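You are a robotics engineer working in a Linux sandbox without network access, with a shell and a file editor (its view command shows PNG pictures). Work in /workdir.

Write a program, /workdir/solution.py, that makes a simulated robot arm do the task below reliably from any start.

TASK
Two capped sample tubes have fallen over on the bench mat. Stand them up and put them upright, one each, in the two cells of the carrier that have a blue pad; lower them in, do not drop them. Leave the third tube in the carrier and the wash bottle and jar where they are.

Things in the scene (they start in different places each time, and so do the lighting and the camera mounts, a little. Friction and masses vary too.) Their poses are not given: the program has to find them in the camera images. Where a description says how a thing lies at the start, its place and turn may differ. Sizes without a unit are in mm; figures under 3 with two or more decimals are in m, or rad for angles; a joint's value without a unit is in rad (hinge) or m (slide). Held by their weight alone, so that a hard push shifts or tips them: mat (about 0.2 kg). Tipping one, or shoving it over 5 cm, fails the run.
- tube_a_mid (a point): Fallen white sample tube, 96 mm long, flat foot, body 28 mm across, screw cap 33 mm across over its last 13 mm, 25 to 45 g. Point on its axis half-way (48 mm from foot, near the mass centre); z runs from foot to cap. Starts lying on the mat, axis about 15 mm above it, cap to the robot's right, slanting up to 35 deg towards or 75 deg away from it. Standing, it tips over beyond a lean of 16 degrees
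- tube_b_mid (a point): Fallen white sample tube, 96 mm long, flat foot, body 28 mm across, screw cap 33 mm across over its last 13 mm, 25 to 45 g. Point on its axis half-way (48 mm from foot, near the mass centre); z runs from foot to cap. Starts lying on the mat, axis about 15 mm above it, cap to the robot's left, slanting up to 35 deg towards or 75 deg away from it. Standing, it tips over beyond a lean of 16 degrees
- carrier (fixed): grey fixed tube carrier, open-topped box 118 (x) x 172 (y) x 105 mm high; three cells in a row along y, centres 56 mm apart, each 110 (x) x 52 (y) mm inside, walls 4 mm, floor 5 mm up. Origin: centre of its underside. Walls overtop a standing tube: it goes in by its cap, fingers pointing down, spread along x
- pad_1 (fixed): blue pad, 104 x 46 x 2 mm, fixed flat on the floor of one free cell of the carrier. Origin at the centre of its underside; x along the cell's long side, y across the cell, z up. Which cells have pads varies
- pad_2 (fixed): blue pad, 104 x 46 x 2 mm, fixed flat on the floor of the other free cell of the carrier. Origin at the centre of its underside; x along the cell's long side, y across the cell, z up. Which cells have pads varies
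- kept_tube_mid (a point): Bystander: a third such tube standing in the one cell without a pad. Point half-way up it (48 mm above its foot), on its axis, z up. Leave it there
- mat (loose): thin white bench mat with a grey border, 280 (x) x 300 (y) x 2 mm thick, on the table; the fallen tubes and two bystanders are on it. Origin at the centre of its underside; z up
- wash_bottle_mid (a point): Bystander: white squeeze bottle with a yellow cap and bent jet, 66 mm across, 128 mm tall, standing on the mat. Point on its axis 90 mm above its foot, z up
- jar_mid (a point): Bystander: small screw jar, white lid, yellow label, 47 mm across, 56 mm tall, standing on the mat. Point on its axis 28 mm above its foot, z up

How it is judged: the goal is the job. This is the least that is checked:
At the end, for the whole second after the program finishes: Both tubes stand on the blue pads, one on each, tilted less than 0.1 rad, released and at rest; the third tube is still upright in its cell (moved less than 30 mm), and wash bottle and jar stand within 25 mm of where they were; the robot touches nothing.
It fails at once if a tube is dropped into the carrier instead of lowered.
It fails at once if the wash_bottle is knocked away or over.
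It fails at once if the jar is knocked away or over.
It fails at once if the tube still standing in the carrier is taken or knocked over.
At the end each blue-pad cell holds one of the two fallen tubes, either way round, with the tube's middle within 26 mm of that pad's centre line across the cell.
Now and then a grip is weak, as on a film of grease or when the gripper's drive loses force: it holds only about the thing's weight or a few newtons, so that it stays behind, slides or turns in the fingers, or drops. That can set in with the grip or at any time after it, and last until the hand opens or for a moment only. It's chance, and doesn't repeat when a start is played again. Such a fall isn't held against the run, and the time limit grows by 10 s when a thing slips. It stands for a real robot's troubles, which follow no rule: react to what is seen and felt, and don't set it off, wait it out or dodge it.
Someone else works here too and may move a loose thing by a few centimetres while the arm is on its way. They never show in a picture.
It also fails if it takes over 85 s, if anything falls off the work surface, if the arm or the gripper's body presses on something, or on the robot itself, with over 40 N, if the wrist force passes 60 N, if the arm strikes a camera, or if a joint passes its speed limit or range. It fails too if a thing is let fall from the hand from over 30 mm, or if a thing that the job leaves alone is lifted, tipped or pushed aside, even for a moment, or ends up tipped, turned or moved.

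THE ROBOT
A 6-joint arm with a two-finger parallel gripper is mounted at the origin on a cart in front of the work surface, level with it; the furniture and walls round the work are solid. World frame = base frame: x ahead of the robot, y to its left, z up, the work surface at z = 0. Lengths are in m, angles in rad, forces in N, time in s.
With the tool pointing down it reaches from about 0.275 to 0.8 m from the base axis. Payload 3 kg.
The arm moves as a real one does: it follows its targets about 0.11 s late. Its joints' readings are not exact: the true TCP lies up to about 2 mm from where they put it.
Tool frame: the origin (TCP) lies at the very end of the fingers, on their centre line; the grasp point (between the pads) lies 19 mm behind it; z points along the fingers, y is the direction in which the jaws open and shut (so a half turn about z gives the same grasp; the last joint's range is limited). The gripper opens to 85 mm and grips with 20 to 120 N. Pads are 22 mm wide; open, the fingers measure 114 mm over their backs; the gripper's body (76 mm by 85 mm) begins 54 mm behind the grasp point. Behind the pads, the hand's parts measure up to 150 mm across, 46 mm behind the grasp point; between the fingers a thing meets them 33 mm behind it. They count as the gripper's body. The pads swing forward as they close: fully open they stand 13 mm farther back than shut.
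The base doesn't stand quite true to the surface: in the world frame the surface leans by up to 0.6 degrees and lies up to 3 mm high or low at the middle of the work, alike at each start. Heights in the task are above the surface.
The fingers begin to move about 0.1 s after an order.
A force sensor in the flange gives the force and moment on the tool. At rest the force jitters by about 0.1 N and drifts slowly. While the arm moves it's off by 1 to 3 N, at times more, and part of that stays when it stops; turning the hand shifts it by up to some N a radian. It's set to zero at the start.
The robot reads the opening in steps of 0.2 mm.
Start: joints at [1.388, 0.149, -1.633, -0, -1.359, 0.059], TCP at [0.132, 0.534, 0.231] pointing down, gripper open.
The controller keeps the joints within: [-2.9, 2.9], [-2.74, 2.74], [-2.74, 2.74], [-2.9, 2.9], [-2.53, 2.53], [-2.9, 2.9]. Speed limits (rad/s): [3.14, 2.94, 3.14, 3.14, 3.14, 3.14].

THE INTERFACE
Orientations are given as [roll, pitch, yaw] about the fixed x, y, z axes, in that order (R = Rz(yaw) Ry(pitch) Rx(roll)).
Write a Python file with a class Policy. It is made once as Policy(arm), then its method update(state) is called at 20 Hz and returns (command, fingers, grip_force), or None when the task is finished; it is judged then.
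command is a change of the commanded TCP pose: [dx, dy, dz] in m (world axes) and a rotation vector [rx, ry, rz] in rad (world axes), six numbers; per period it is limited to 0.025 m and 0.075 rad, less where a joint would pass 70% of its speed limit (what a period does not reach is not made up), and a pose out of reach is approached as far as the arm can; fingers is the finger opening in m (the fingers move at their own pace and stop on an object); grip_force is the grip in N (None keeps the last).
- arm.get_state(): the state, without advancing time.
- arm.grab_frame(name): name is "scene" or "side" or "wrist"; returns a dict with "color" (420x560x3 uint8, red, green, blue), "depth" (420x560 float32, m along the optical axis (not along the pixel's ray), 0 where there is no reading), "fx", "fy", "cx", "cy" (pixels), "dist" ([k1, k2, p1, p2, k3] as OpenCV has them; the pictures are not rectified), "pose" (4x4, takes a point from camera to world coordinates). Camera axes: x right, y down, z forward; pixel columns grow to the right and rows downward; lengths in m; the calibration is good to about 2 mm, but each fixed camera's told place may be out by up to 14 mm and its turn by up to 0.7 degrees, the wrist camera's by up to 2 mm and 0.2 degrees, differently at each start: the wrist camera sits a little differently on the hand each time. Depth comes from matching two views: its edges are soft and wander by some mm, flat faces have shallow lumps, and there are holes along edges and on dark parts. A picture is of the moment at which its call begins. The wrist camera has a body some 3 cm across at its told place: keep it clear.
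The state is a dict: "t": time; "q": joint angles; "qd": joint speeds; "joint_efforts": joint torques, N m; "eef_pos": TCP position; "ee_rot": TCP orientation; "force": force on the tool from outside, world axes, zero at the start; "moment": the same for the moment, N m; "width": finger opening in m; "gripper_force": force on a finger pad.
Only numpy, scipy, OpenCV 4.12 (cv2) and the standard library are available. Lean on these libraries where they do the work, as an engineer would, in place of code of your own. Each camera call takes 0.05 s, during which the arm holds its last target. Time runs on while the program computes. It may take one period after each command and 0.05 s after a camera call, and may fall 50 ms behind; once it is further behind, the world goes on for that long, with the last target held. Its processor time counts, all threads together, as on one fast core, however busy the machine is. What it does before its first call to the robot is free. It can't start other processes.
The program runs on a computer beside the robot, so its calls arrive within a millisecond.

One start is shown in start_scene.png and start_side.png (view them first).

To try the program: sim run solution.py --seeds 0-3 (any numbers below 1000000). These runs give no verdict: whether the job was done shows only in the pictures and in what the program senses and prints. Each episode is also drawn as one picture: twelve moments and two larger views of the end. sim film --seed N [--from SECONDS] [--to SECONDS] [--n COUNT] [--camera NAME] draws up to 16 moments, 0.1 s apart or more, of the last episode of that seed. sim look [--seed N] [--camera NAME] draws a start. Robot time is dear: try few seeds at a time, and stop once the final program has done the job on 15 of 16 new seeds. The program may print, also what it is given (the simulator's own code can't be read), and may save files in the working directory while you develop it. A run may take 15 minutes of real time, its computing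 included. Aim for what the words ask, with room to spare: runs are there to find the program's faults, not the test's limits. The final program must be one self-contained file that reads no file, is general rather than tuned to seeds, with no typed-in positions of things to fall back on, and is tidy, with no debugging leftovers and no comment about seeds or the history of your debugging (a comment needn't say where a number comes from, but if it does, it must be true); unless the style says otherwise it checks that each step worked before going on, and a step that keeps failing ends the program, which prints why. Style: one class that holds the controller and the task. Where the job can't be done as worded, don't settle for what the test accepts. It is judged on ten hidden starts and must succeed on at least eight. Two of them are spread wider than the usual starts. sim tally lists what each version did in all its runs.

View /workdir/start_scene.png

View /workdir/start_side.png

```bash
cd /workdir; ls -la; sim --help; sim run --help; sim look --help; sim film --help; nproc; python3 -V
```

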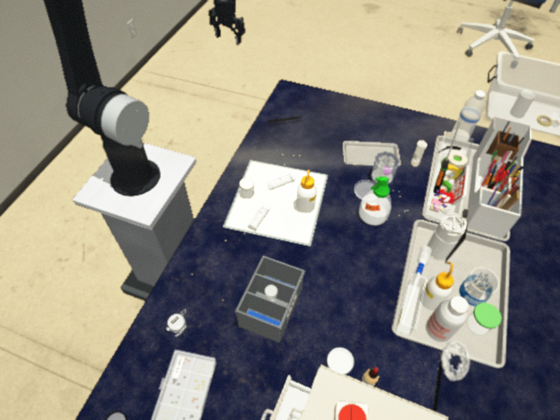

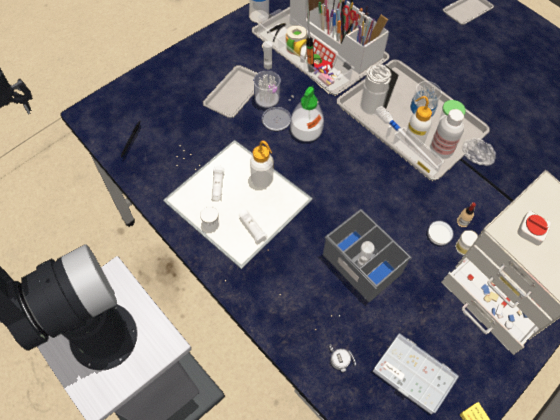

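```text
total 784
drwxr-xr-x  3 agent agent   4096 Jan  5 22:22 .
drwxr-xr-x 23 root  root    4096 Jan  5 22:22 ..
drwxr-xr-x  2 agent agent   4096 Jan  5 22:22 pics
-rw-r--r--  1 agent agent 378421 Jan  1  1970 start_scene.png
-rw-r--r--  1 agent agent 407560 Jan  1  1970 start_side.png
usage: sim [-h] {run,look,film,tally} ...

positional arguments:
  {run,look,film,tally}

options:
  -h, --help            show this help message and exit
usage: sim run [-h] [--seeds SEEDS] [--film] program

positional arguments:
  program

options:
  -h, --help     show this help message and exit
  --seeds SEEDS
  --film
usage: sim look [-h] [--seed SEED] [--camera CAMERA]

options:
  -h, --help       show this help message and exit
  --seed SEED
  --camera CAMERA
usage: sim film [-h] [--seed SEED] [--from START] [--to STOP] [--n N]
                [--camera CAMERA]

options:
  -h, --help       show this help message and exit
  --seed SEED
  --from START
  --to STOP
  --n N
  --camera CAMERA
4
Python 3.13.15
```

```bash
cd /workdir; for s in 0 1 2 3 4 5 6 7; do sim look --seed $s --camera side; done; sim look --seed 0 --camera wrist; sim look --seed 0; ls pics; sim tally
```

```text
picture: /workdir/pics/look_1.png
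picture: /workdir/pics/look_2.png
picture: /workdir/pics/look_3.png
picture: /workdir/pics/look_4.png
picture: /workdir/pics/look_5.png
picture: /workdir/pics/look_6.png
picture: /workdir/pics/look_7.png
picture: /workdir/pics/look_8.png
picture: /workdir/pics/look_9.png
picture: /workdir/pics/look_10.png
look_1.png
look_10.png
look_2.png
look_3.png
look_4.png
look_5.png
look_6.png
look_7.png
look_8.png
look_9.png
no runs yet
```

```bash
cd /workdir; python3 -c "
import cv2,numpy as np
ims=[cv2.imread(f'pics/look_{i}.png') for i in range(1,10)]
print(ims[0].shape)
cv2.imwrite('m.png',np.vstack([np.hstack(ims[i*3:i*3+3]) for i in range(3)]))"
```

View /workdir/m.png

```text
(420, 560, 3)
```

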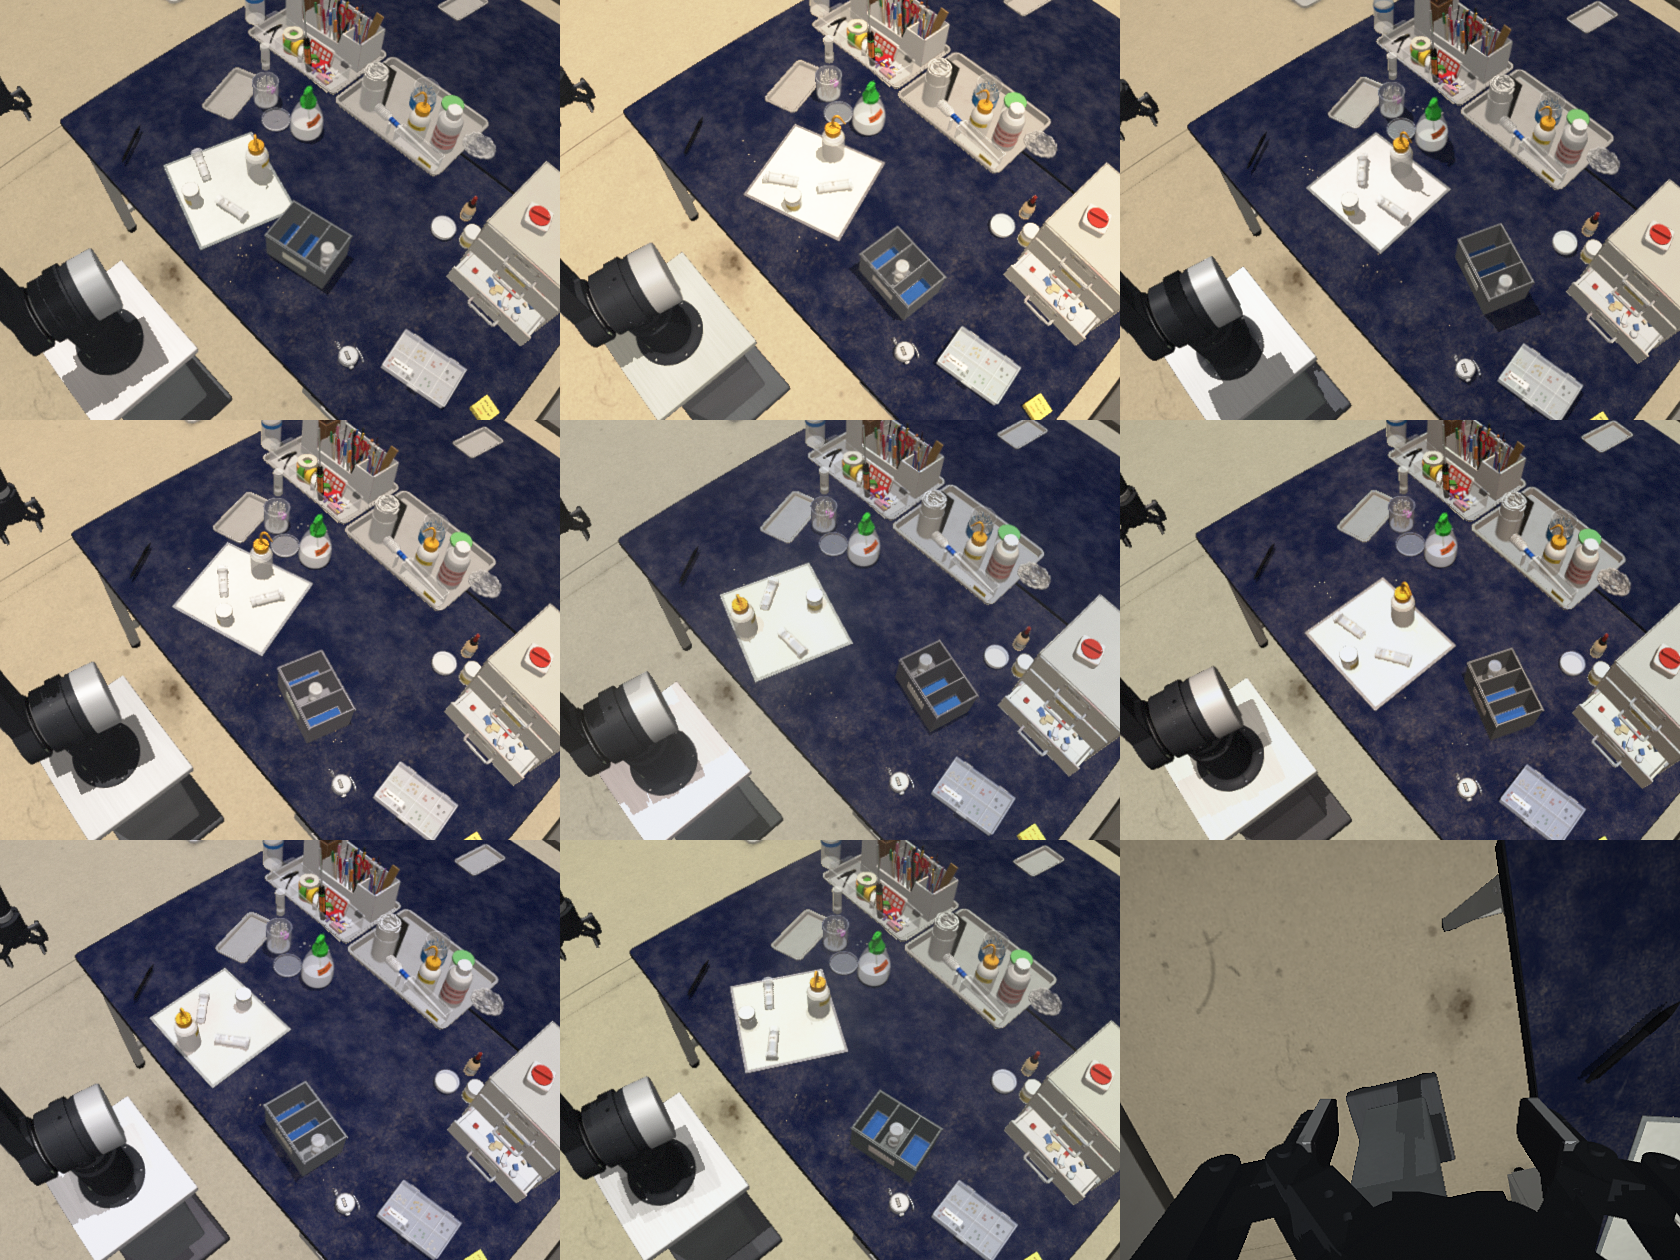

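```bash
cd /workdir; mkdir -p d; cat > ex1.py <<'E'
import numpy as np, pickle, time, os
from scipy.spatial.transform import Rotation as Ro
class Policy:
    def __init__(s,arm):
        s.arm=arm; s.log=[]; s.fr=[]; s.st=arm.get_state(); print(s.st)
        s.g=s.run()
    def R(s):
        r=np.array(s.st['ee_rot']); return Ro.from_euler('xyz',r) if r.size==3 else Ro.from_matrix(r.reshape(3,3))
    def snap(s,*n):
        for k in n:
            st=s.arm.get_state(); s.fr.append((k,st,s.arm.grab_frame(k)))
    def go(s,p,R,T,w=.085):
        dp=np.array(p)-s.st['eef_pos']; dr=(R*s.R().inv()).as_rotvec(); n=int(T*20)
        u=np.linspace(0,1,n+1); u=3*u**2-2*u**3
        for d in np.diff(u): yield np.r_[dp*d,dr*d],w,40
        for i in range(6): yield np.zeros(6),w,40
    def run(s):
        R0=s.R(); s.snap('scene','side','wrist')
        for k,_,f in s.fr: print(k,{a:b for a,b in f.items() if a not in('color','depth')})
        yield from s.go([.35,.35,.33],R0,1.5)
        yield from s.go([.42,.12,.30],R0,1.5); s.snap('wrist')
        yield from s.go([.42,.12,.2],R0,1); s.snap('wrist')
        yield from s.go([.42,-.2,.25],R0,1.5,.033); s.snap('wrist')
        yield from s.go([.42,-.2,.25],Ro.from_euler('z',-1.5)*R0,2,.0); s.snap('wrist')
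        yield from s.go([.42,.1,.25],Ro.from_euler('z',-1.5)*R0,1.5,.06); s.snap('wrist')
        yield from s.go([.45,.1,.3],Ro.from_euler('zx',[-1.,.7])*R0,2)
        yield from s.go([.5,0,.35],Ro.from_euler('zxy',[-1.,-.7,-.4])*R0,2.5)
        yield from s.go([.4,0,.3],Ro.from_euler('zxy',[-1.5,0,.6])*R0,2.5)
    def update(s,st):
        s.st=st
        c=next(s.g,None); s.log.append((st,c))
        if c is None: pickle.dump((s.log,s.fr),open(f'/workdir/d/ex1_{len(os.listdir("/workdir/d"))}.pk','wb'))
        return c
E
sim run ex1.py --seeds 0; ls d
```

```text
seed 0: ran (20.4 s)
  peaks (forces smoothed over 0.04 s; joint_speed as a share of its limit): {'wrist_N': 0.96, 'joint_speed': 0.35}
  printed:
    {'t': 0.0, 'q': array([ 1.38790179e+00,  1.49606012e-01, -1.63354026e+00,  8.21307536e-05,
           -1.35949976e+00,  5.88947546e-02]), 'qd': array([ 0.00112884, -0.00060109, -0.00223425, -0.00124371, -0.00216492,
           -0.00014517]), 'joint_efforts': array([-9.56154705e-02, -2.53272749e+01,  2.53496006e+01, -7.13183864e-01,
           -2.70008445e-03,  3.18437575e-03]), 'eef_pos': array([0.13160938, 0.53376796, 0.23075181]), 'ee_rot': array([-3.14157451e+00,  1.05627627e-03,  1.32898978e+00]), 'force': array([0., 0., 0.]), 'moment': array([-5.39419678e-05, -7.58980720e-04,  4.59115331e-04]), 'gripper_force': 0.0, 'width': 0.08537399999999999}
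    scene {'fx': 415.03097369303583, 'fy': 415.03097369303583, 'cx': 279.72314850241247, 'cy': 212.50911440760433, 'dist': array([-0.05678647,  0.        ,  0.        ,  0.        ,  0.        ]), 'pose': array([[ 0.94681918,  0.23902124, -0.21541189,  0.78235049],
           [ 0.3209545 , -0.7490825 ,  0.57953742, -0.75173356],
           [-0.02283952, -0.61785456, -0.78596062,  1.07313375],
           [ 0.        ,  0.        ,  0.        ,  1.        ]])}
    side {'fx': 518.6285906215828, 'fy': 518.6285906215828, 'cx': 277.19525598057334, 'cy': 202.15823260581155, 'dist': array([-0.19012294,  0.        ,  0.        ,  0.        ,  0.        ]), 'pose': array([[ 0.7265391 , -0.59711109,  0.33999894,  0.07438557],
           [-0.68669007, -0.61335689,  0.39019235, -0.54145481],
           [-0.02444749, -0.51696389, -0.85565802,  1.19928594],
           [ 0.        ,  0.        ,  0.        ,  1.        ]])}
    wrist {'fx': 304.745532333082, 'fy': 304.745532333082, 'cx': 280.3142649931657, 'cy': 204.28184689226785, 'dist': array([-0.02056732,  0.        ,  0.        ,  0.        ,  0.        ]), 'pose': array([[ 9.70973833e-01, -2.29127470e-01, -6.86324805e-02,
             1.37016488e-01],
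           [-2.39185432e-01, -9.30596152e-01, -2.77094082e-01,
             6.06704870e-01],
           [-3.79256285e-04,  2.85466993e-01, -9.58388466e-01,
             3.72012100e-01],
           [ 0.00000000e+00,  0.00000000e+00,  0.00000000e+00,
             1.00000000e+00]])}
seed 0 drawn, picture: /workdir/pics/film_1_0.png
1 run
ex1_0.pk
```

```bash
cd /workdir; cat > a1.py <<'E'
import pickle,numpy as np,cv2
from scipy.spatial.transform import Rotation as Ro
from scipy.optimize import least_squares
np.set_printoptions(precision=4,suppress=True,linewidth=150)
log,fr=pickle.load(open('d/ex1_0.pk','rb'))
Q=np.array([s['q'] for s,c in log]);P=np.array([s['eef_pos'] for s,c in log]);R=Ro.from_euler('xyz',[s['ee_rot'] for s,c in log])
print(Q[::25])
import itertools
for sg in itertools.product([1,-1],repeat=5):
    ax=[[0,0,1],[0,sg[0],0],[0,sg[1],0],[0,0,sg[2]],[0,sg[3],0],[0,0,sg[4]]]
    r=Ro.identity(len(Q));Rs=[r.as_matrix()]
    for i in range(6): r=r*Ro.from_rotvec(np.outer(Q[:,i],ax[i]));Rs.append(r.as_matrix())
    t=r.inv()*R; e=(t*t.mean().inv()).magnitude().max()
    if e<.02:
        print(sg,e,t.mean().as_matrix())
        cols=[(0,2),(1,0),(1,1),(2,0),(2,2),(3,0),(3,2),(4,0),(4,1),(5,0),(5,2),(6,0),(6,1)]
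        A=np.stack([Rs[i][:,:,k].ravel() for i,k in cols],1);x=np.linalg.lstsq(A,P.ravel(),rcond=None)[0]
        print(list(zip(cols,x.round(4).tolist())),abs(A@x-P.ravel()).max())
for k,s,f in fr[2:]:
    T=np.eye(4);T[:3,:3]=Ro.from_euler('xyz',s['ee_rot']).as_matrix();T[:3,3]=s['eef_pos'];print((np.linalg.inv(T)@f['pose'])[:3].ravel())
C=np.cumsum([c[0][:3] for s,c in log[:-1]],0)+P[0]
for i in range(0,len(C),6): print(round(log[i][0]['t'],2),C[i]-P[i+1],log[i][0]['force'],round(log[i][0]['width'],4),log[i][0]['gripper_force'])
ims=[f['color'][...,::-1] for k,s,f in fr[3:]]
ds=[cv2.applyColorMap(np.clip(f['depth']*1500%256,0,255).astype('u1'),cv2.COLORMAP_TURBO) for k,s,f in fr[3:]]
a=ims+ds[:4]
cv2.imwrite('m.png',np.vstack([np.hstack(a[i*3:i*3+3]) for i in range(3)]))
E
python3 a1.py
```

View /workdir/m.png

View /workdir/pics/film_1_0.png

```text
[[ 1.3879  0.1496 -1.6335  0.0001 -1.3595  0.0589]
 [ 0.9342 -0.0313 -1.6573  0.0001 -1.5208 -0.3947]
 [ 0.6945 -0.1114 -1.7215  0.0001 -1.5381 -0.6359]
 [ 0.3547 -0.1746 -1.8219 -0.0019 -1.4981 -0.9739]
 [ 0.3522 -0.132  -1.9794 -0.0019 -1.2934 -0.9774]
 [-0.3229 -0.1157 -1.8774 -0.002  -1.3794 -1.6497]
 [-0.3748 -0.0851 -1.8354 -0.0019 -1.3917 -1.2826]
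 [-0.3748 -0.0843 -1.8335 -0.0019 -1.3925 -0.2129]
 [ 0.058  -0.2041 -1.9393 -0.0004 -1.4059  0.2325]
 [ 0.2767 -0.1847 -1.9171  0.0539 -1.3879  0.3926]
 [-0.136  -0.1204 -1.839   0.6237 -1.5074 -0.4778]
 [-0.112  -0.1401 -1.8135  0.5376 -1.4897 -0.4671]
 [ 0.4153 -0.2044 -1.88   -0.5204 -1.3792  0.2905]
 [ 0.5043 -0.1114 -1.9143 -0.7659 -1.4737  0.4583]
 [ 0.2339  0.0945 -1.6017 -0.2242 -1.8151  0.2639]]
(1, -1, 1, -1, 1) 9.694001244163237e-16 [[-1. -0.  0.]
 [ 0. -1. -0.]
 [ 0.  0.  1.]]
[((0, 2), 0.283), ((1, 0), 0.0), ((1, 1), 0.0181), ((2, 0), -0.0), ((2, 2), 0.3768), ((3, 0), 0.0), ((3, 2), 0.5043), ((4, 0), -0.0), ((4, 1), -0.0504), ((5, 0), -0.0), ((5, 2), 0.3186), ((6, 0), -0.0), ((6, 1), 0.0)] 8.881784197001252e-16
[ 0.0003 -0.9587 -0.2845  0.072   1.      0.0004 -0.0003 -0.0122  0.0004 -0.2845  0.9587 -0.1413]
[ 0.0003 -0.9587 -0.2845  0.072   1.      0.0004 -0.0003 -0.0122  0.0004 -0.2845  0.9587 -0.1413]
[ 0.0003 -0.9587 -0.2845  0.072   1.      0.0004 -0.0003 -0.0122  0.0004 -0.2845  0.9587 -0.1413]
[ 0.0003 -0.9587 -0.2845  0.072   1.      0.0004 -0.0003 -0.0122  0.0004 -0.2845  0.9587 -0.1413]
[ 0.0003 -0.9587 -0.2844  0.072   1.      0.0004 -0.0003 -0.0122  0.0004 -0.2844  0.9587 -0.1413]
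[ 0.0003 -0.9587 -0.2844  0.072   1.      0.0004 -0.0003 -0.0122  0.0004 -0.2844  0.9587 -0.1413]
0.0 [ 0.0007 -0.0006  0.0003] [0. 0. 0.] 0.0854 0.0
0.45 [ 0.0149 -0.0146  0.0053] [-1.0721  0.7021 -0.1704] 0.085 0.0
0.75 [ 0.0214 -0.0196  0.0083] [-1.5866  0.2976  0.1751] 0.085 0.0
1.05 [ 0.0224 -0.0188  0.0099] [-0.281   0.4264 -0.5106] 0.085 0.0
1.35 [ 0.0165 -0.0113  0.0094] [-0.5501  0.1507 -1.2362] 0.085 0.0
1.65 [ 0.0022 -0.0003  0.0001] [ 1.0284  0.8585 -0.6772] 0.085 0.0
1.95 [ 0.0005 -0.0005 -0.0022] [ 0.4806  0.6915 -0.8858] 0.085 0.0
2.25 [ 0.0038 -0.0158 -0.0018] [-0.6235  1.1527  0.3246] 0.085 0.0
2.55 [ 0.0073 -0.0222 -0.0035] [-0.1307  0.5092 -0.3862] 0.085 0.0
2.85 [ 0.0078 -0.023  -0.0037] [-0.328  -0.5243 -0.0699] 0.085 0.0
3.15 [ 0.0058 -0.0159 -0.0028] [-0.1014  0.4387 -1.067 ] 0.085 0.0
3.45 [ 0.001  -0.002  -0.0006] [-0.8297  0.171   0.3525] 0.085 0.0
3.75 [-0.     -0.0002 -0.001 ] [-0.5425  0.5362 -1.3896] 0.085 0.0
4.1 [-0.0002 -0.0004 -0.0136] [-0.2572 -0.3012  0.142 ] 0.085 0.0
4.4 [-0.0001 -0.0005 -0.0169] [-0.926   0.3252 -0.2425] 0.085 0.0
4.7 [ 0.0001 -0.0006 -0.0067] [-0.5124  0.1887  0.3827] 0.085 0.0
5.0 [-0.0001 -0.0005 -0.0008] [-0.7908  0.3735 -0.4632] 0.085 0.0
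5.35 [-0.0009 -0.0145  0.0045] [-0.4543  1.4718  0.741 ] 0.0727 0.0
5.65 [-0.0016 -0.0295  0.0065] [-1.0575  0.7164  0.2528] 0.0331 0.0
5.95 [ 0.0024 -0.0336  0.011 ] [ 0.4531  0.7034 -0.8011] 0.0329 0.0
6.25 [ 0.0016 -0.0272  0.0061] [-0.9832  0.5045  0.0152] 0.0329 0.0
6.55 [ 0.002  -0.0096  0.0037] [-1.3922 -0.4406 -0.4793] 0.0329 0.0
6.85 [ 0.0007 -0.      0.0002] [-0.616   0.6358 -0.8333] 0.0329 0.0
7.2 [ 0.0002  0.0002 -0.0005] [-0.279   1.3302 -0.9167] 0.0197 0.0
7.5 [ 0.0003  0.0003 -0.0004] [0.7802 0.7406 0.115 ] 0.0 0.0
7.8 [ 0.0003  0.0004 -0.0004] [ 1.66   -0.2595 -0.4647] 0.0 0.0
8.1 [ 0.0004  0.0005 -0.0005] [ 3.2003 -1.0765 -0.3286] 0.0 0.0
8.4 [ 0.0004  0.0006 -0.0005] [ 3.0174 -2.8659 -0.1901] 0.0 0.0
8.7 [ 0.0004  0.0007 -0.0005] [ 3.6339 -4.5301 -0.0805] 0.0 0.0
9.0 [ 0.0004  0.0008 -0.0005] [ 3.2663 -5.8818 -0.0907] 0.0 0.0
9.3 [ 0.0004  0.0018 -0.0006] [ 3.4106 -5.7869 -0.1782] 0.0 0.0
9.65 [-0.0015  0.0214 -0.0003] [ 4.0833 -7.9054  0.2523] 0.0283 0.0
9.95 [-0.0016  0.0312 -0.0009] [ 3.6665 -6.1166 -0.7255] 0.0601 0.0
10.25 [-0.002   0.0317 -0.0013] [ 2.7676 -5.8047 -0.2417] 0.0601 0.0
10.55 [ 0.0016  0.0221 -0.0008] [ 4.3311 -5.2466  0.9213] 0.0601 0.0
10.85 [ 0.0026  0.0033 -0.0006] [ 3.4608 -4.9979 -0.423 ] 0.0601 0.0
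11.15 [ 0.0006 -0.0001 -0.0004] [ 3.3756 -6.1886 -1.1789] 0.0601 0.0
11.5 [ 0.0017 -0.0034  0.0041] [ 3.5141 -5.2366 -1.2425] 0.0846 0.0
11.8 [ 0.0022 -0.0032  0.0049] [ 4.466  -4.5012 -0.5122] 0.085 0.0
12.1 [ 0.0016 -0.0032  0.0062] [ 3.4619 -4.6823 -0.4987] 0.085 0.0
12.4 [ 0.0007 -0.0029  0.002 ] [ 2.8969 -3.6056 -0.8261] 0.085 0.0
12.7 [ 0.0002 -0.0026  0.0015] [ 3.6915 -3.5796  0.4591] 0.085 0.0
13.0 [-0.0009 -0.0023  0.0004] [ 3.9329 -3.1282  1.0143] 0.085 0.0
13.3 [-0.0006 -0.0008 -0.0005] [ 3.1441 -4.0428  0.1257] 0.085 0.0
13.6 [ 0.0002 -0.0015 -0.0003] [ 2.3305 -2.9631  1.0426] 0.085 0.0
13.9 [ 0.0014 -0.0015  0.0031] [ 2.483  -2.7289  0.8421] 0.085 0.0
14.2 [ 0.0025 -0.0038  0.0033] [ 3.0272 -2.7373  0.2205] 0.085 0.0
14.5 [ 0.0011 -0.0048  0.0003] [ 3.2547 -2.0653  1.415 ] 0.085 0.0
14.8 [ 0.0008 -0.0053 -0.0012] [ 3.3889 -3.5351  1.158 ] 0.085 0.0
15.1 [-0.0009 -0.006  -0.0058] [ 3.0523 -2.424   1.0644] 0.085 0.0
15.4 [-0.0011 -0.0053 -0.0059] [ 3.4456 -3.2765  0.471 ] 0.085 0.0
15.7 [-0.002  -0.0037 -0.0061] [ 3.8148 -2.7414  1.3424] 0.085 0.0
16.0 [-0.0014 -0.0007 -0.0035] [ 3.6238 -3.4064  1.0971] 0.085 0.0
16.3 [-0.0005 -0.0004 -0.0013] [ 3.7699 -3.8569  0.8033] 0.085 0.0
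16.6 [-0.001  -0.002   0.0006] [ 3.5319 -3.2808  0.4426] 0.085 0.0
16.9 [-0.0042 -0.0016 -0.0025] [ 5.2156 -4.2722  0.3022] 0.085 0.0
17.2 [-0.0054 -0.0014 -0.0032] [ 4.2425 -4.7975 -0.4192] 0.085 0.0
17.5 [-0.006  -0.0014 -0.0035] [ 3.9915 -5.0401 -1.2578] 0.085 0.0
17.8 [-0.0058 -0.0014 -0.0033] [ 3.9658 -4.8573 -1.0203] 0.085 0.0
18.1 [-0.0048 -0.0013 -0.0028] [ 2.9791 -5.9465 -2.0641] 0.085 0.0
18.4 [-0.0032 -0.0012 -0.0019] [ 3.6067 -5.5086 -2.6865] 0.085 0.0
18.7 [-0.0011 -0.0002 -0.0009] [ 3.0958 -5.9172 -3.4774] 0.085 0.0
19.0 [-0.0001 -0.0002 -0.0005] [ 3.426  -6.4915 -3.1147] 0.085 0.0
```

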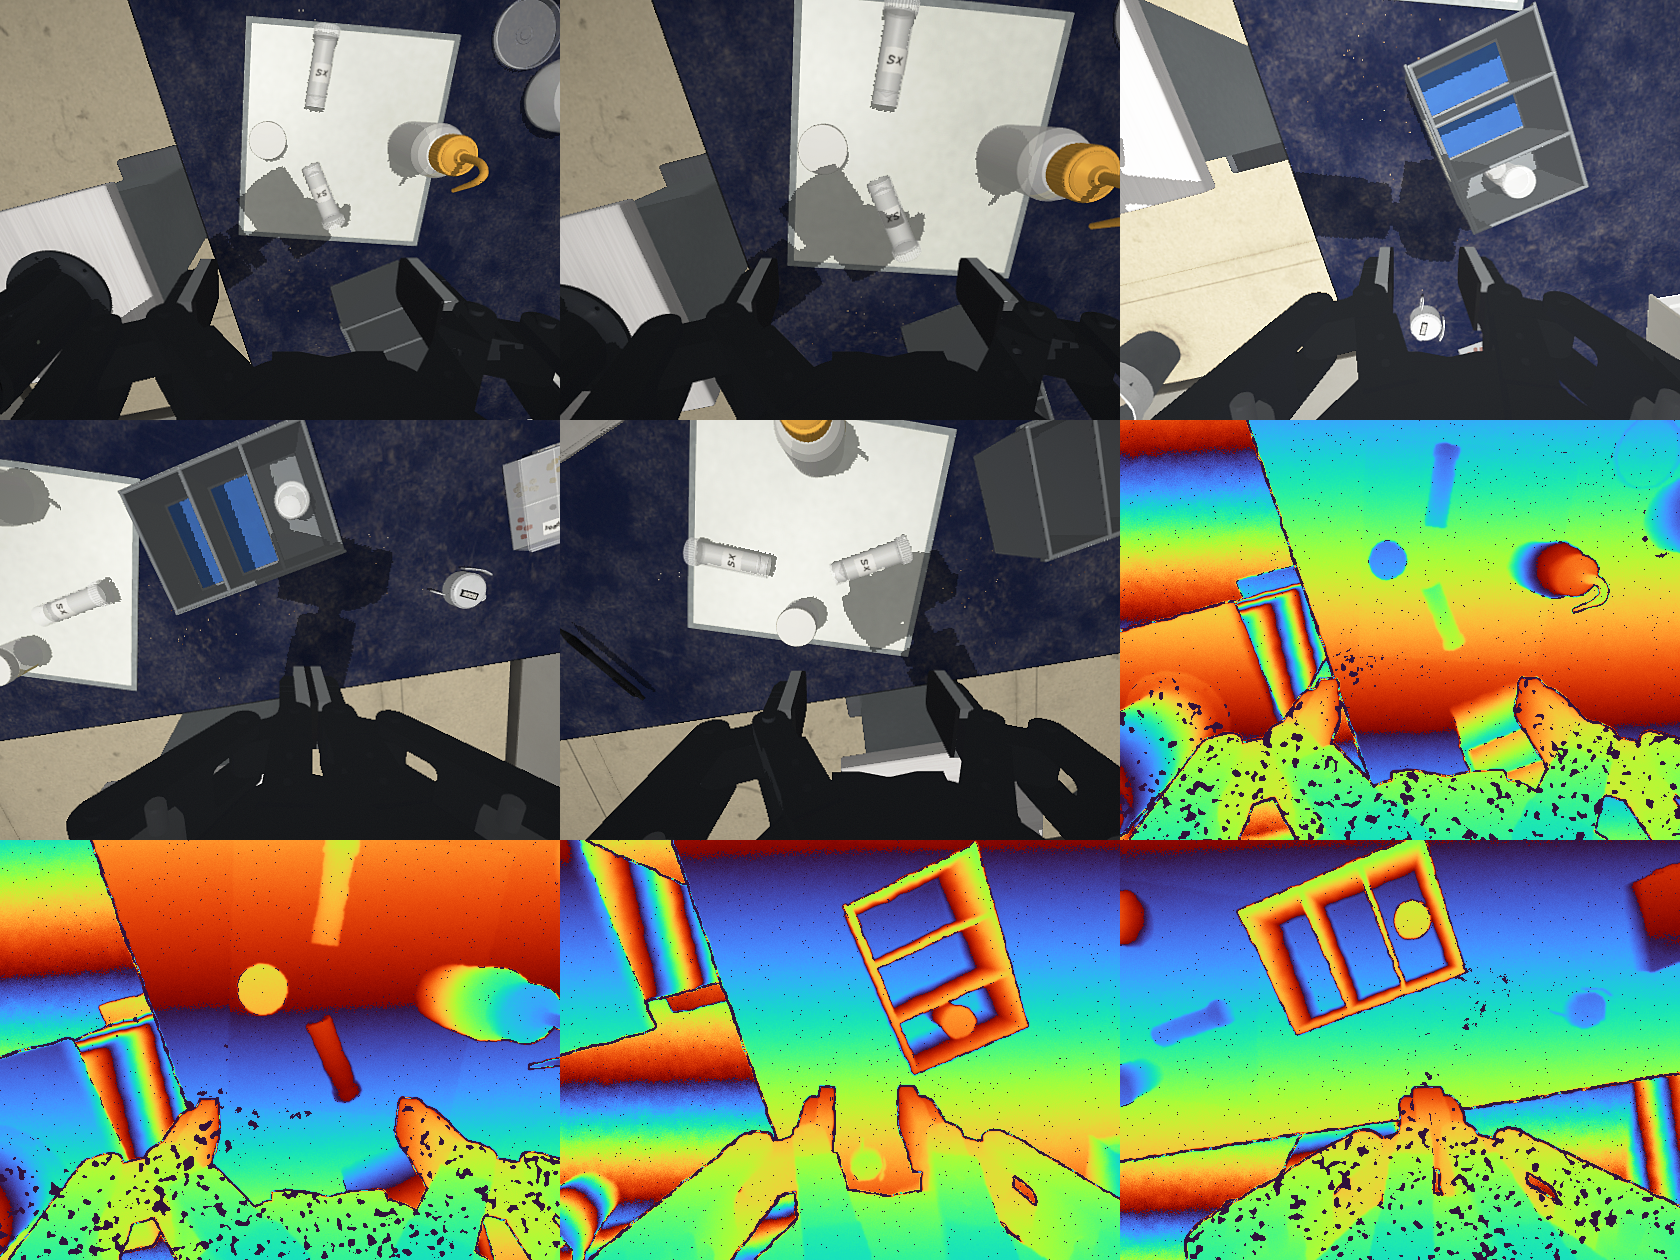

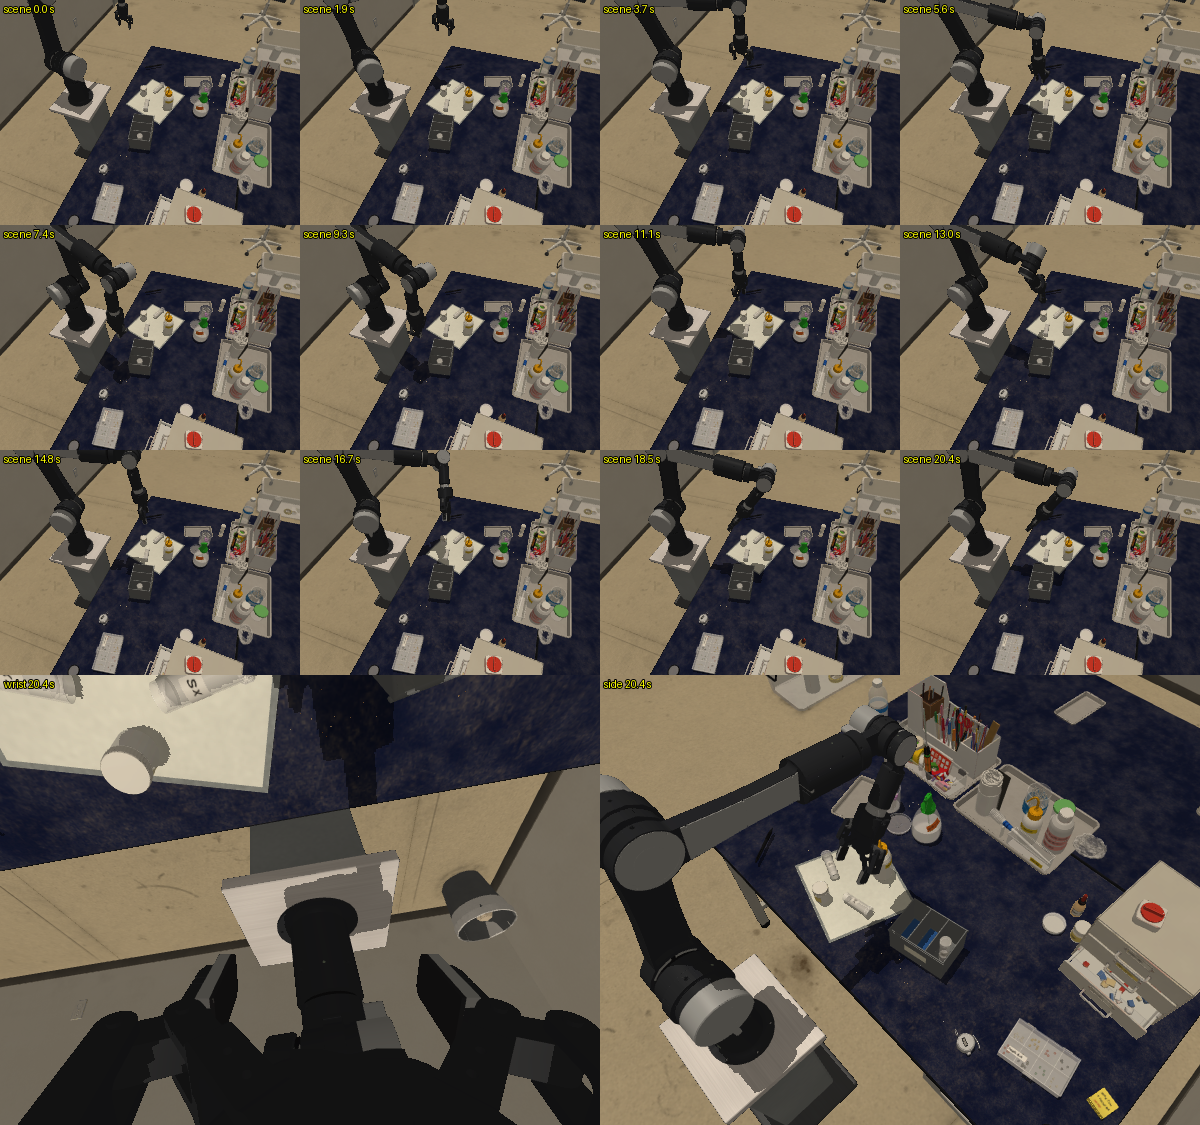

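```bash
cd /workdir; sed -i 's/x.round(4)/x.round(6)/' a1.py; python3 a1.py | grep '(0, 2)'; cat > u.py <<'E'
import pickle,numpy as np,cv2
from scipy.spatial.transform import Rotation as Ro
np.set_printoptions(precision=4,suppress=True,linewidth=150)
def cloud(f):
    v,u=np.mgrid[:420,:560];K=np.array([[f['fx'],0,f['cx']],[0,f['fy'],f['cy']],[0,0,1]])
    r=cv2.undistortPoints(np.stack([u,v],-1).reshape(-1,1,2).astype('f8'),K,f['dist']).reshape(-1,2)
    d=f['depth'].ravel();P=np.c_[r,np.ones(len(r))]*d[:,None]
    return (P@f['pose'][:3,:3].T+f['pose'][:3,3])[d>0],f['color'].reshape(-1,3)[d>0]
def plot(x,y,c,xr,yr,s,grid=None):
    W=int((xr[1]-xr[0])*s);H=int((yr[1]-yr[0])*s);im=np.zeros((H,W,3),'u1')
    if grid:
        for g in np.arange(np.ceil(xr[0]/grid),xr[1]/grid): im[:,min(W-1,int((g*grid-xr[0])*s))]=90 if g==0 else 40
        for g in np.arange(np.ceil(yr[0]/grid),yr[1]/grid): im[min(H-1,int((yr[1]-g*grid)*s))]=90 if g==0 else 40
    i=((yr[1]-y)*s).astype(int);j=((x-xr[0])*s).astype(int);k=(i>=0)&(i<H)&(j>=0)&(j<W);im[i[k],j[k]]=c[k];return im
def cm(z,a,b): return cv2.applyColorMap((np.clip((z-a)/(b-a),0,1)*255).astype('u1')[:,None],cv2.COLORMAP_TURBO)[:,0]
E
cat > a2.py <<'E'
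from u import *
log,fr=pickle.load(open('d/ex1_0.pk','rb'))
ims=[]
for n in [0,1,3]:
    P,C=cloud(fr[n][2]);o=np.argsort(P[:,2]);P=P[o]
    ims.append(plot(P[:,0],P[:,1],cm(P[:,2],-.02,.2),(0,1.1),(-.7,.7),400,.1))
for k,s,f in fr:
    P,C=cloud(f);m=(abs(P[:,2])<.02)&(P[:,0]>.3)&(P[:,0]<.8)&(abs(P[:,1])<.5)&(C[:,0]<90)
    for i in range(3):
        A=np.c_[P[:,0]-.5,P[:,1],np.ones(len(P))];x=np.linalg.lstsq(A[m],P[m,2],rcond=None)[0];r=P[:,2]-A@x;m&=abs(r)<.005
    print(k,x,r[m].std(), np.median(r[(C.min(1)>190)&(abs(r)<.006)&(P[:,0]>.3)]))
top=np.hstack(ims);b=[];c=[]
for n in [3,4,7]:
    P,C=cloud(fr[n][2]);m=(P[:,2]>.012)&(P[:,2]<.04)&(P[:,1]>.19)&(P[:,1]<.35)&(P[:,0]>.39)&(P[:,0]<.52)
    mu=P[m,:2].mean(0);V=np.linalg.svd(P[m,:2]-mu,full_matrices=False)[2];L=(P[:,:2]-mu)@V.T;print(mu)
    k=(abs(L[:,1])<.03)&(abs(L[:,0])<.055);k2=k&(abs(L[:,0])<.03)
    b.append(np.vstack([plot(L[:,0],L[:,1],cm(P[:,2],-.005,.04),(-.055,.055),(-.025,.025),4000,.01),plot(L[k,0],P[k,2],C[k],(-.055,.055),(-.005,.04),4000,.01),plot(L[k2,1],P[k2,2],C[k2],(-.055,.055),(-.005,.04),4000,.01)]))
cv2.imwrite('m.png',np.vstack([top,cv2.dilate(np.hstack(b),np.ones((2,2)))]))
ims=[]
for n in [4,5,7]:
    k,s,f=fr[n];P,C=cloud(f);T=Ro.from_euler('xyz',s['ee_rot']).inv().apply(P-s['eef_pos'])
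    ims.append(np.vstack([plot(T[:,1],T[:,2],cm(T[:,0],-.02,.04),(-.09,.09),(-.13,.02),3000,.01),plot(T[:,0],T[:,2],cm(abs(T[:,1]),0,.08),(-.09,.09),(-.13,.02),3000,.01)]))
cv2.imwrite('m2.png',np.hstack(ims))
E
python3 a2.py
```

View /workdir/m.png

View /workdir/m2.png

```text
[((0, 2), 0.28299), ((1, 0), 0.0), ((1, 1), 0.01808), ((2, 0), -0.0), ((2, 2), 0.37683), ((3, 0), 0.0), ((3, 2), 0.5043), ((4, 0), -0.0), ((4, 1), -0.05044), ((5, 0), -0.0), ((5, 2), 0.31857), ((6, 0), -0.0), ((6, 1), 0.0)] 8.881784197001252e-16
scene [-0.0097  0.0084  0.0163] 0.0021648489204127703 0.0033399349924114405
side [-0.014   0.0072 -0.0077] 0.0023138683391323916 0.001788113358082493
wrist [-0.0108 -0.0008 -0.0007] 0.0008436466215420242 0.0017953956603246424
wrist [-0.01    0.0027  0.0002] 0.0009478719765135425 0.0021275351088156803
wrist [-0.0101  0.0024  0.0001] 0.0008588393234070265 0.0021820282979305677
wrist [-0.008   0.0035  0.0008] 0.0008702799021374927 0.002280678706492052
wrist [-0.0055  0.0085  0.0021] 0.001024087573040817 0.0020061642284615764
wrist [-0.0079  0.0075 -0.0002] 0.0008751884136604536 0.0021538929281535754
[0.4881 0.2382]
[0.4877 0.2365]
[0.4881 0.238 ]
```

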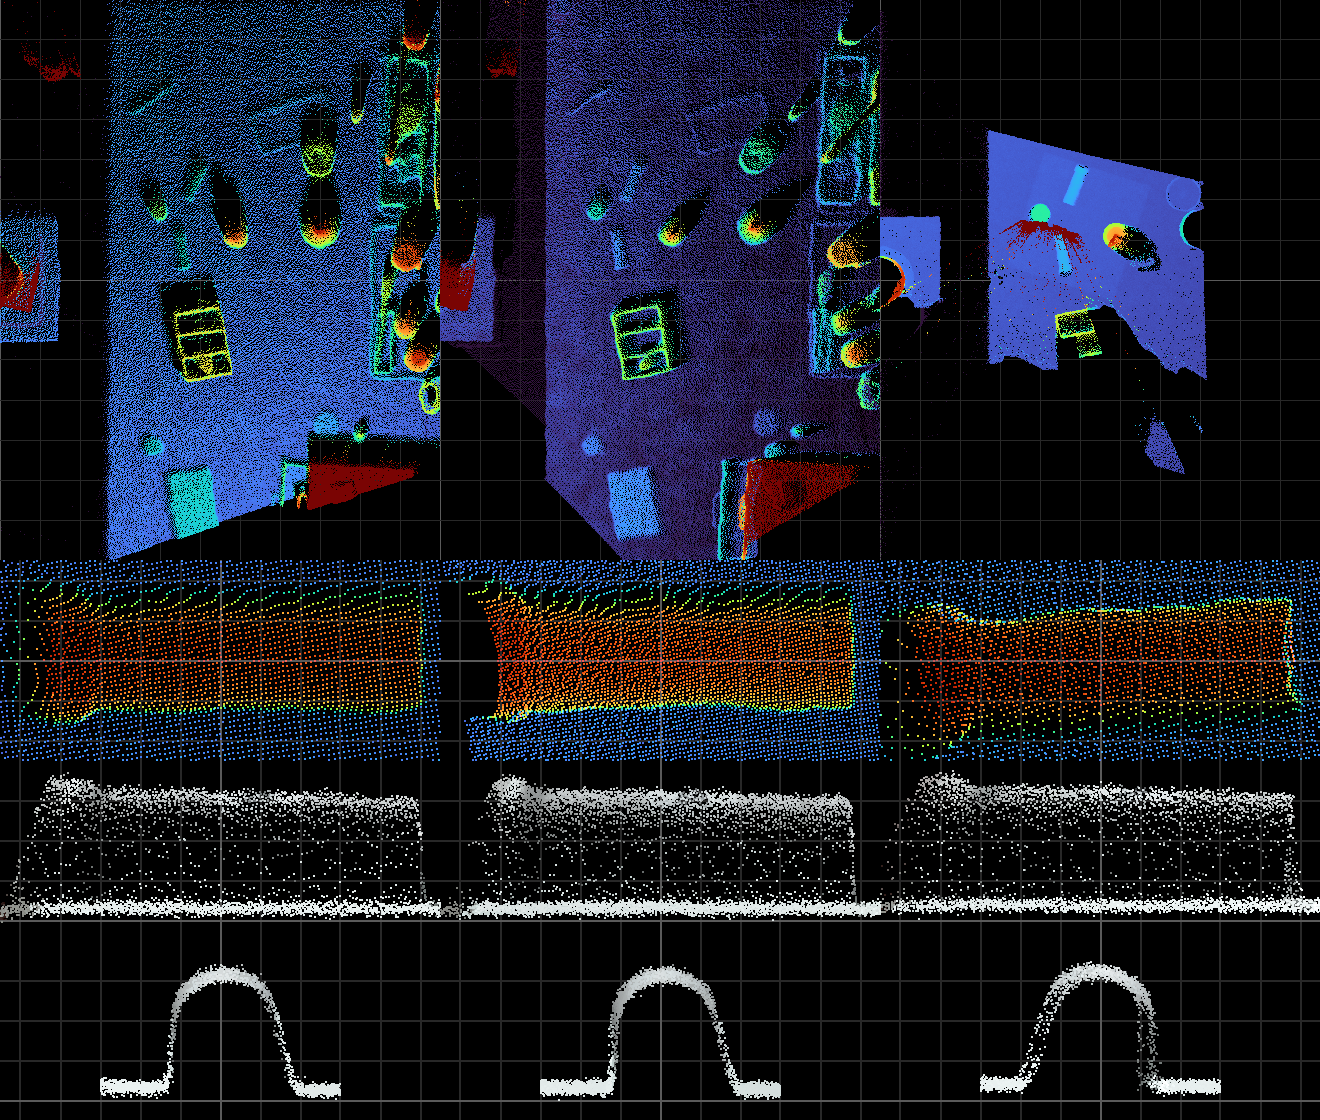

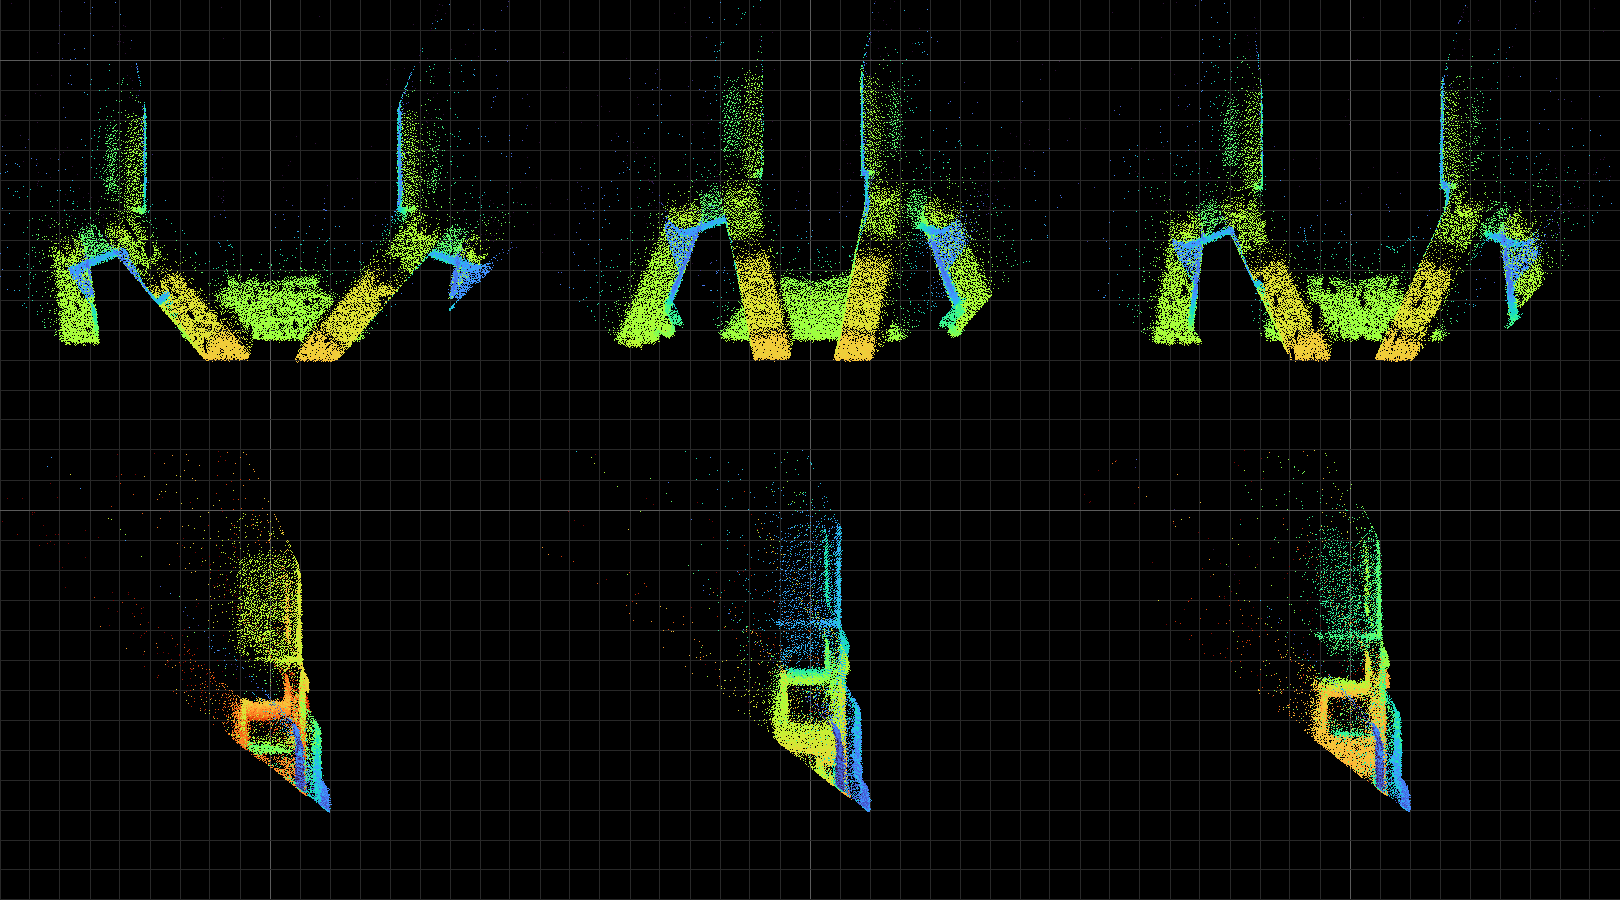

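```bash
cd /workdir; cat > a3.py <<'E'
from u import *
log,fr=pickle.load(open('d/ex1_0.pk','rb'))
ims=[]
for n,filt in [(3,0),(3,1),(4,1),(1,0)]:
    f=dict(fr[n][2])
    if filt:
        d=cv2.medianBlur(f['depth'],3);g=cv2.morphologyEx(d,cv2.MORPH_GRADIENT,np.ones((3,3)));f['depth']=np.where(g<.002+.022*d,d,0)
    P,C=cloud(f);C=C[:,::-1];k=(abs(P[:,0]-.59)<.1)&(abs(P[:,1]-.11)<.1);P=P[k];C=C[k];o=np.argsort(P[:,2]);P=P[o];C=C[o]
    ims.append(np.vstack([plot(P[:,0],P[:,1],C,(.49,.69),(.01,.21),2000,.02)[:,:399],plot(P[:,1],P[:,2],C,(.01,.21),(-.01,.21),2000,.02)[:,:399]]))
cv2.imwrite('m.png',cv2.dilate(np.hstack(ims),np.ones((2,2))))
E
python3 a3.py; for s in $(seq 8 27); do sim look --seed $s --camera side >/dev/null; done; python3 -c "
import cv2,numpy as np
ims=[cv2.putText(cv2.imread(f'pics/look_{i}.png')[80:350,110:460].copy(),str(i-3),(5,20),0,.7,(0,255,255),2) for i in range(11,31)]
cv2.imwrite('m2.png',np.vstack([np.hstack(ims[i*5:i*5+5]) for i in range(4)]))"
```

View /workdir/m.png

View /workdir/m2.png

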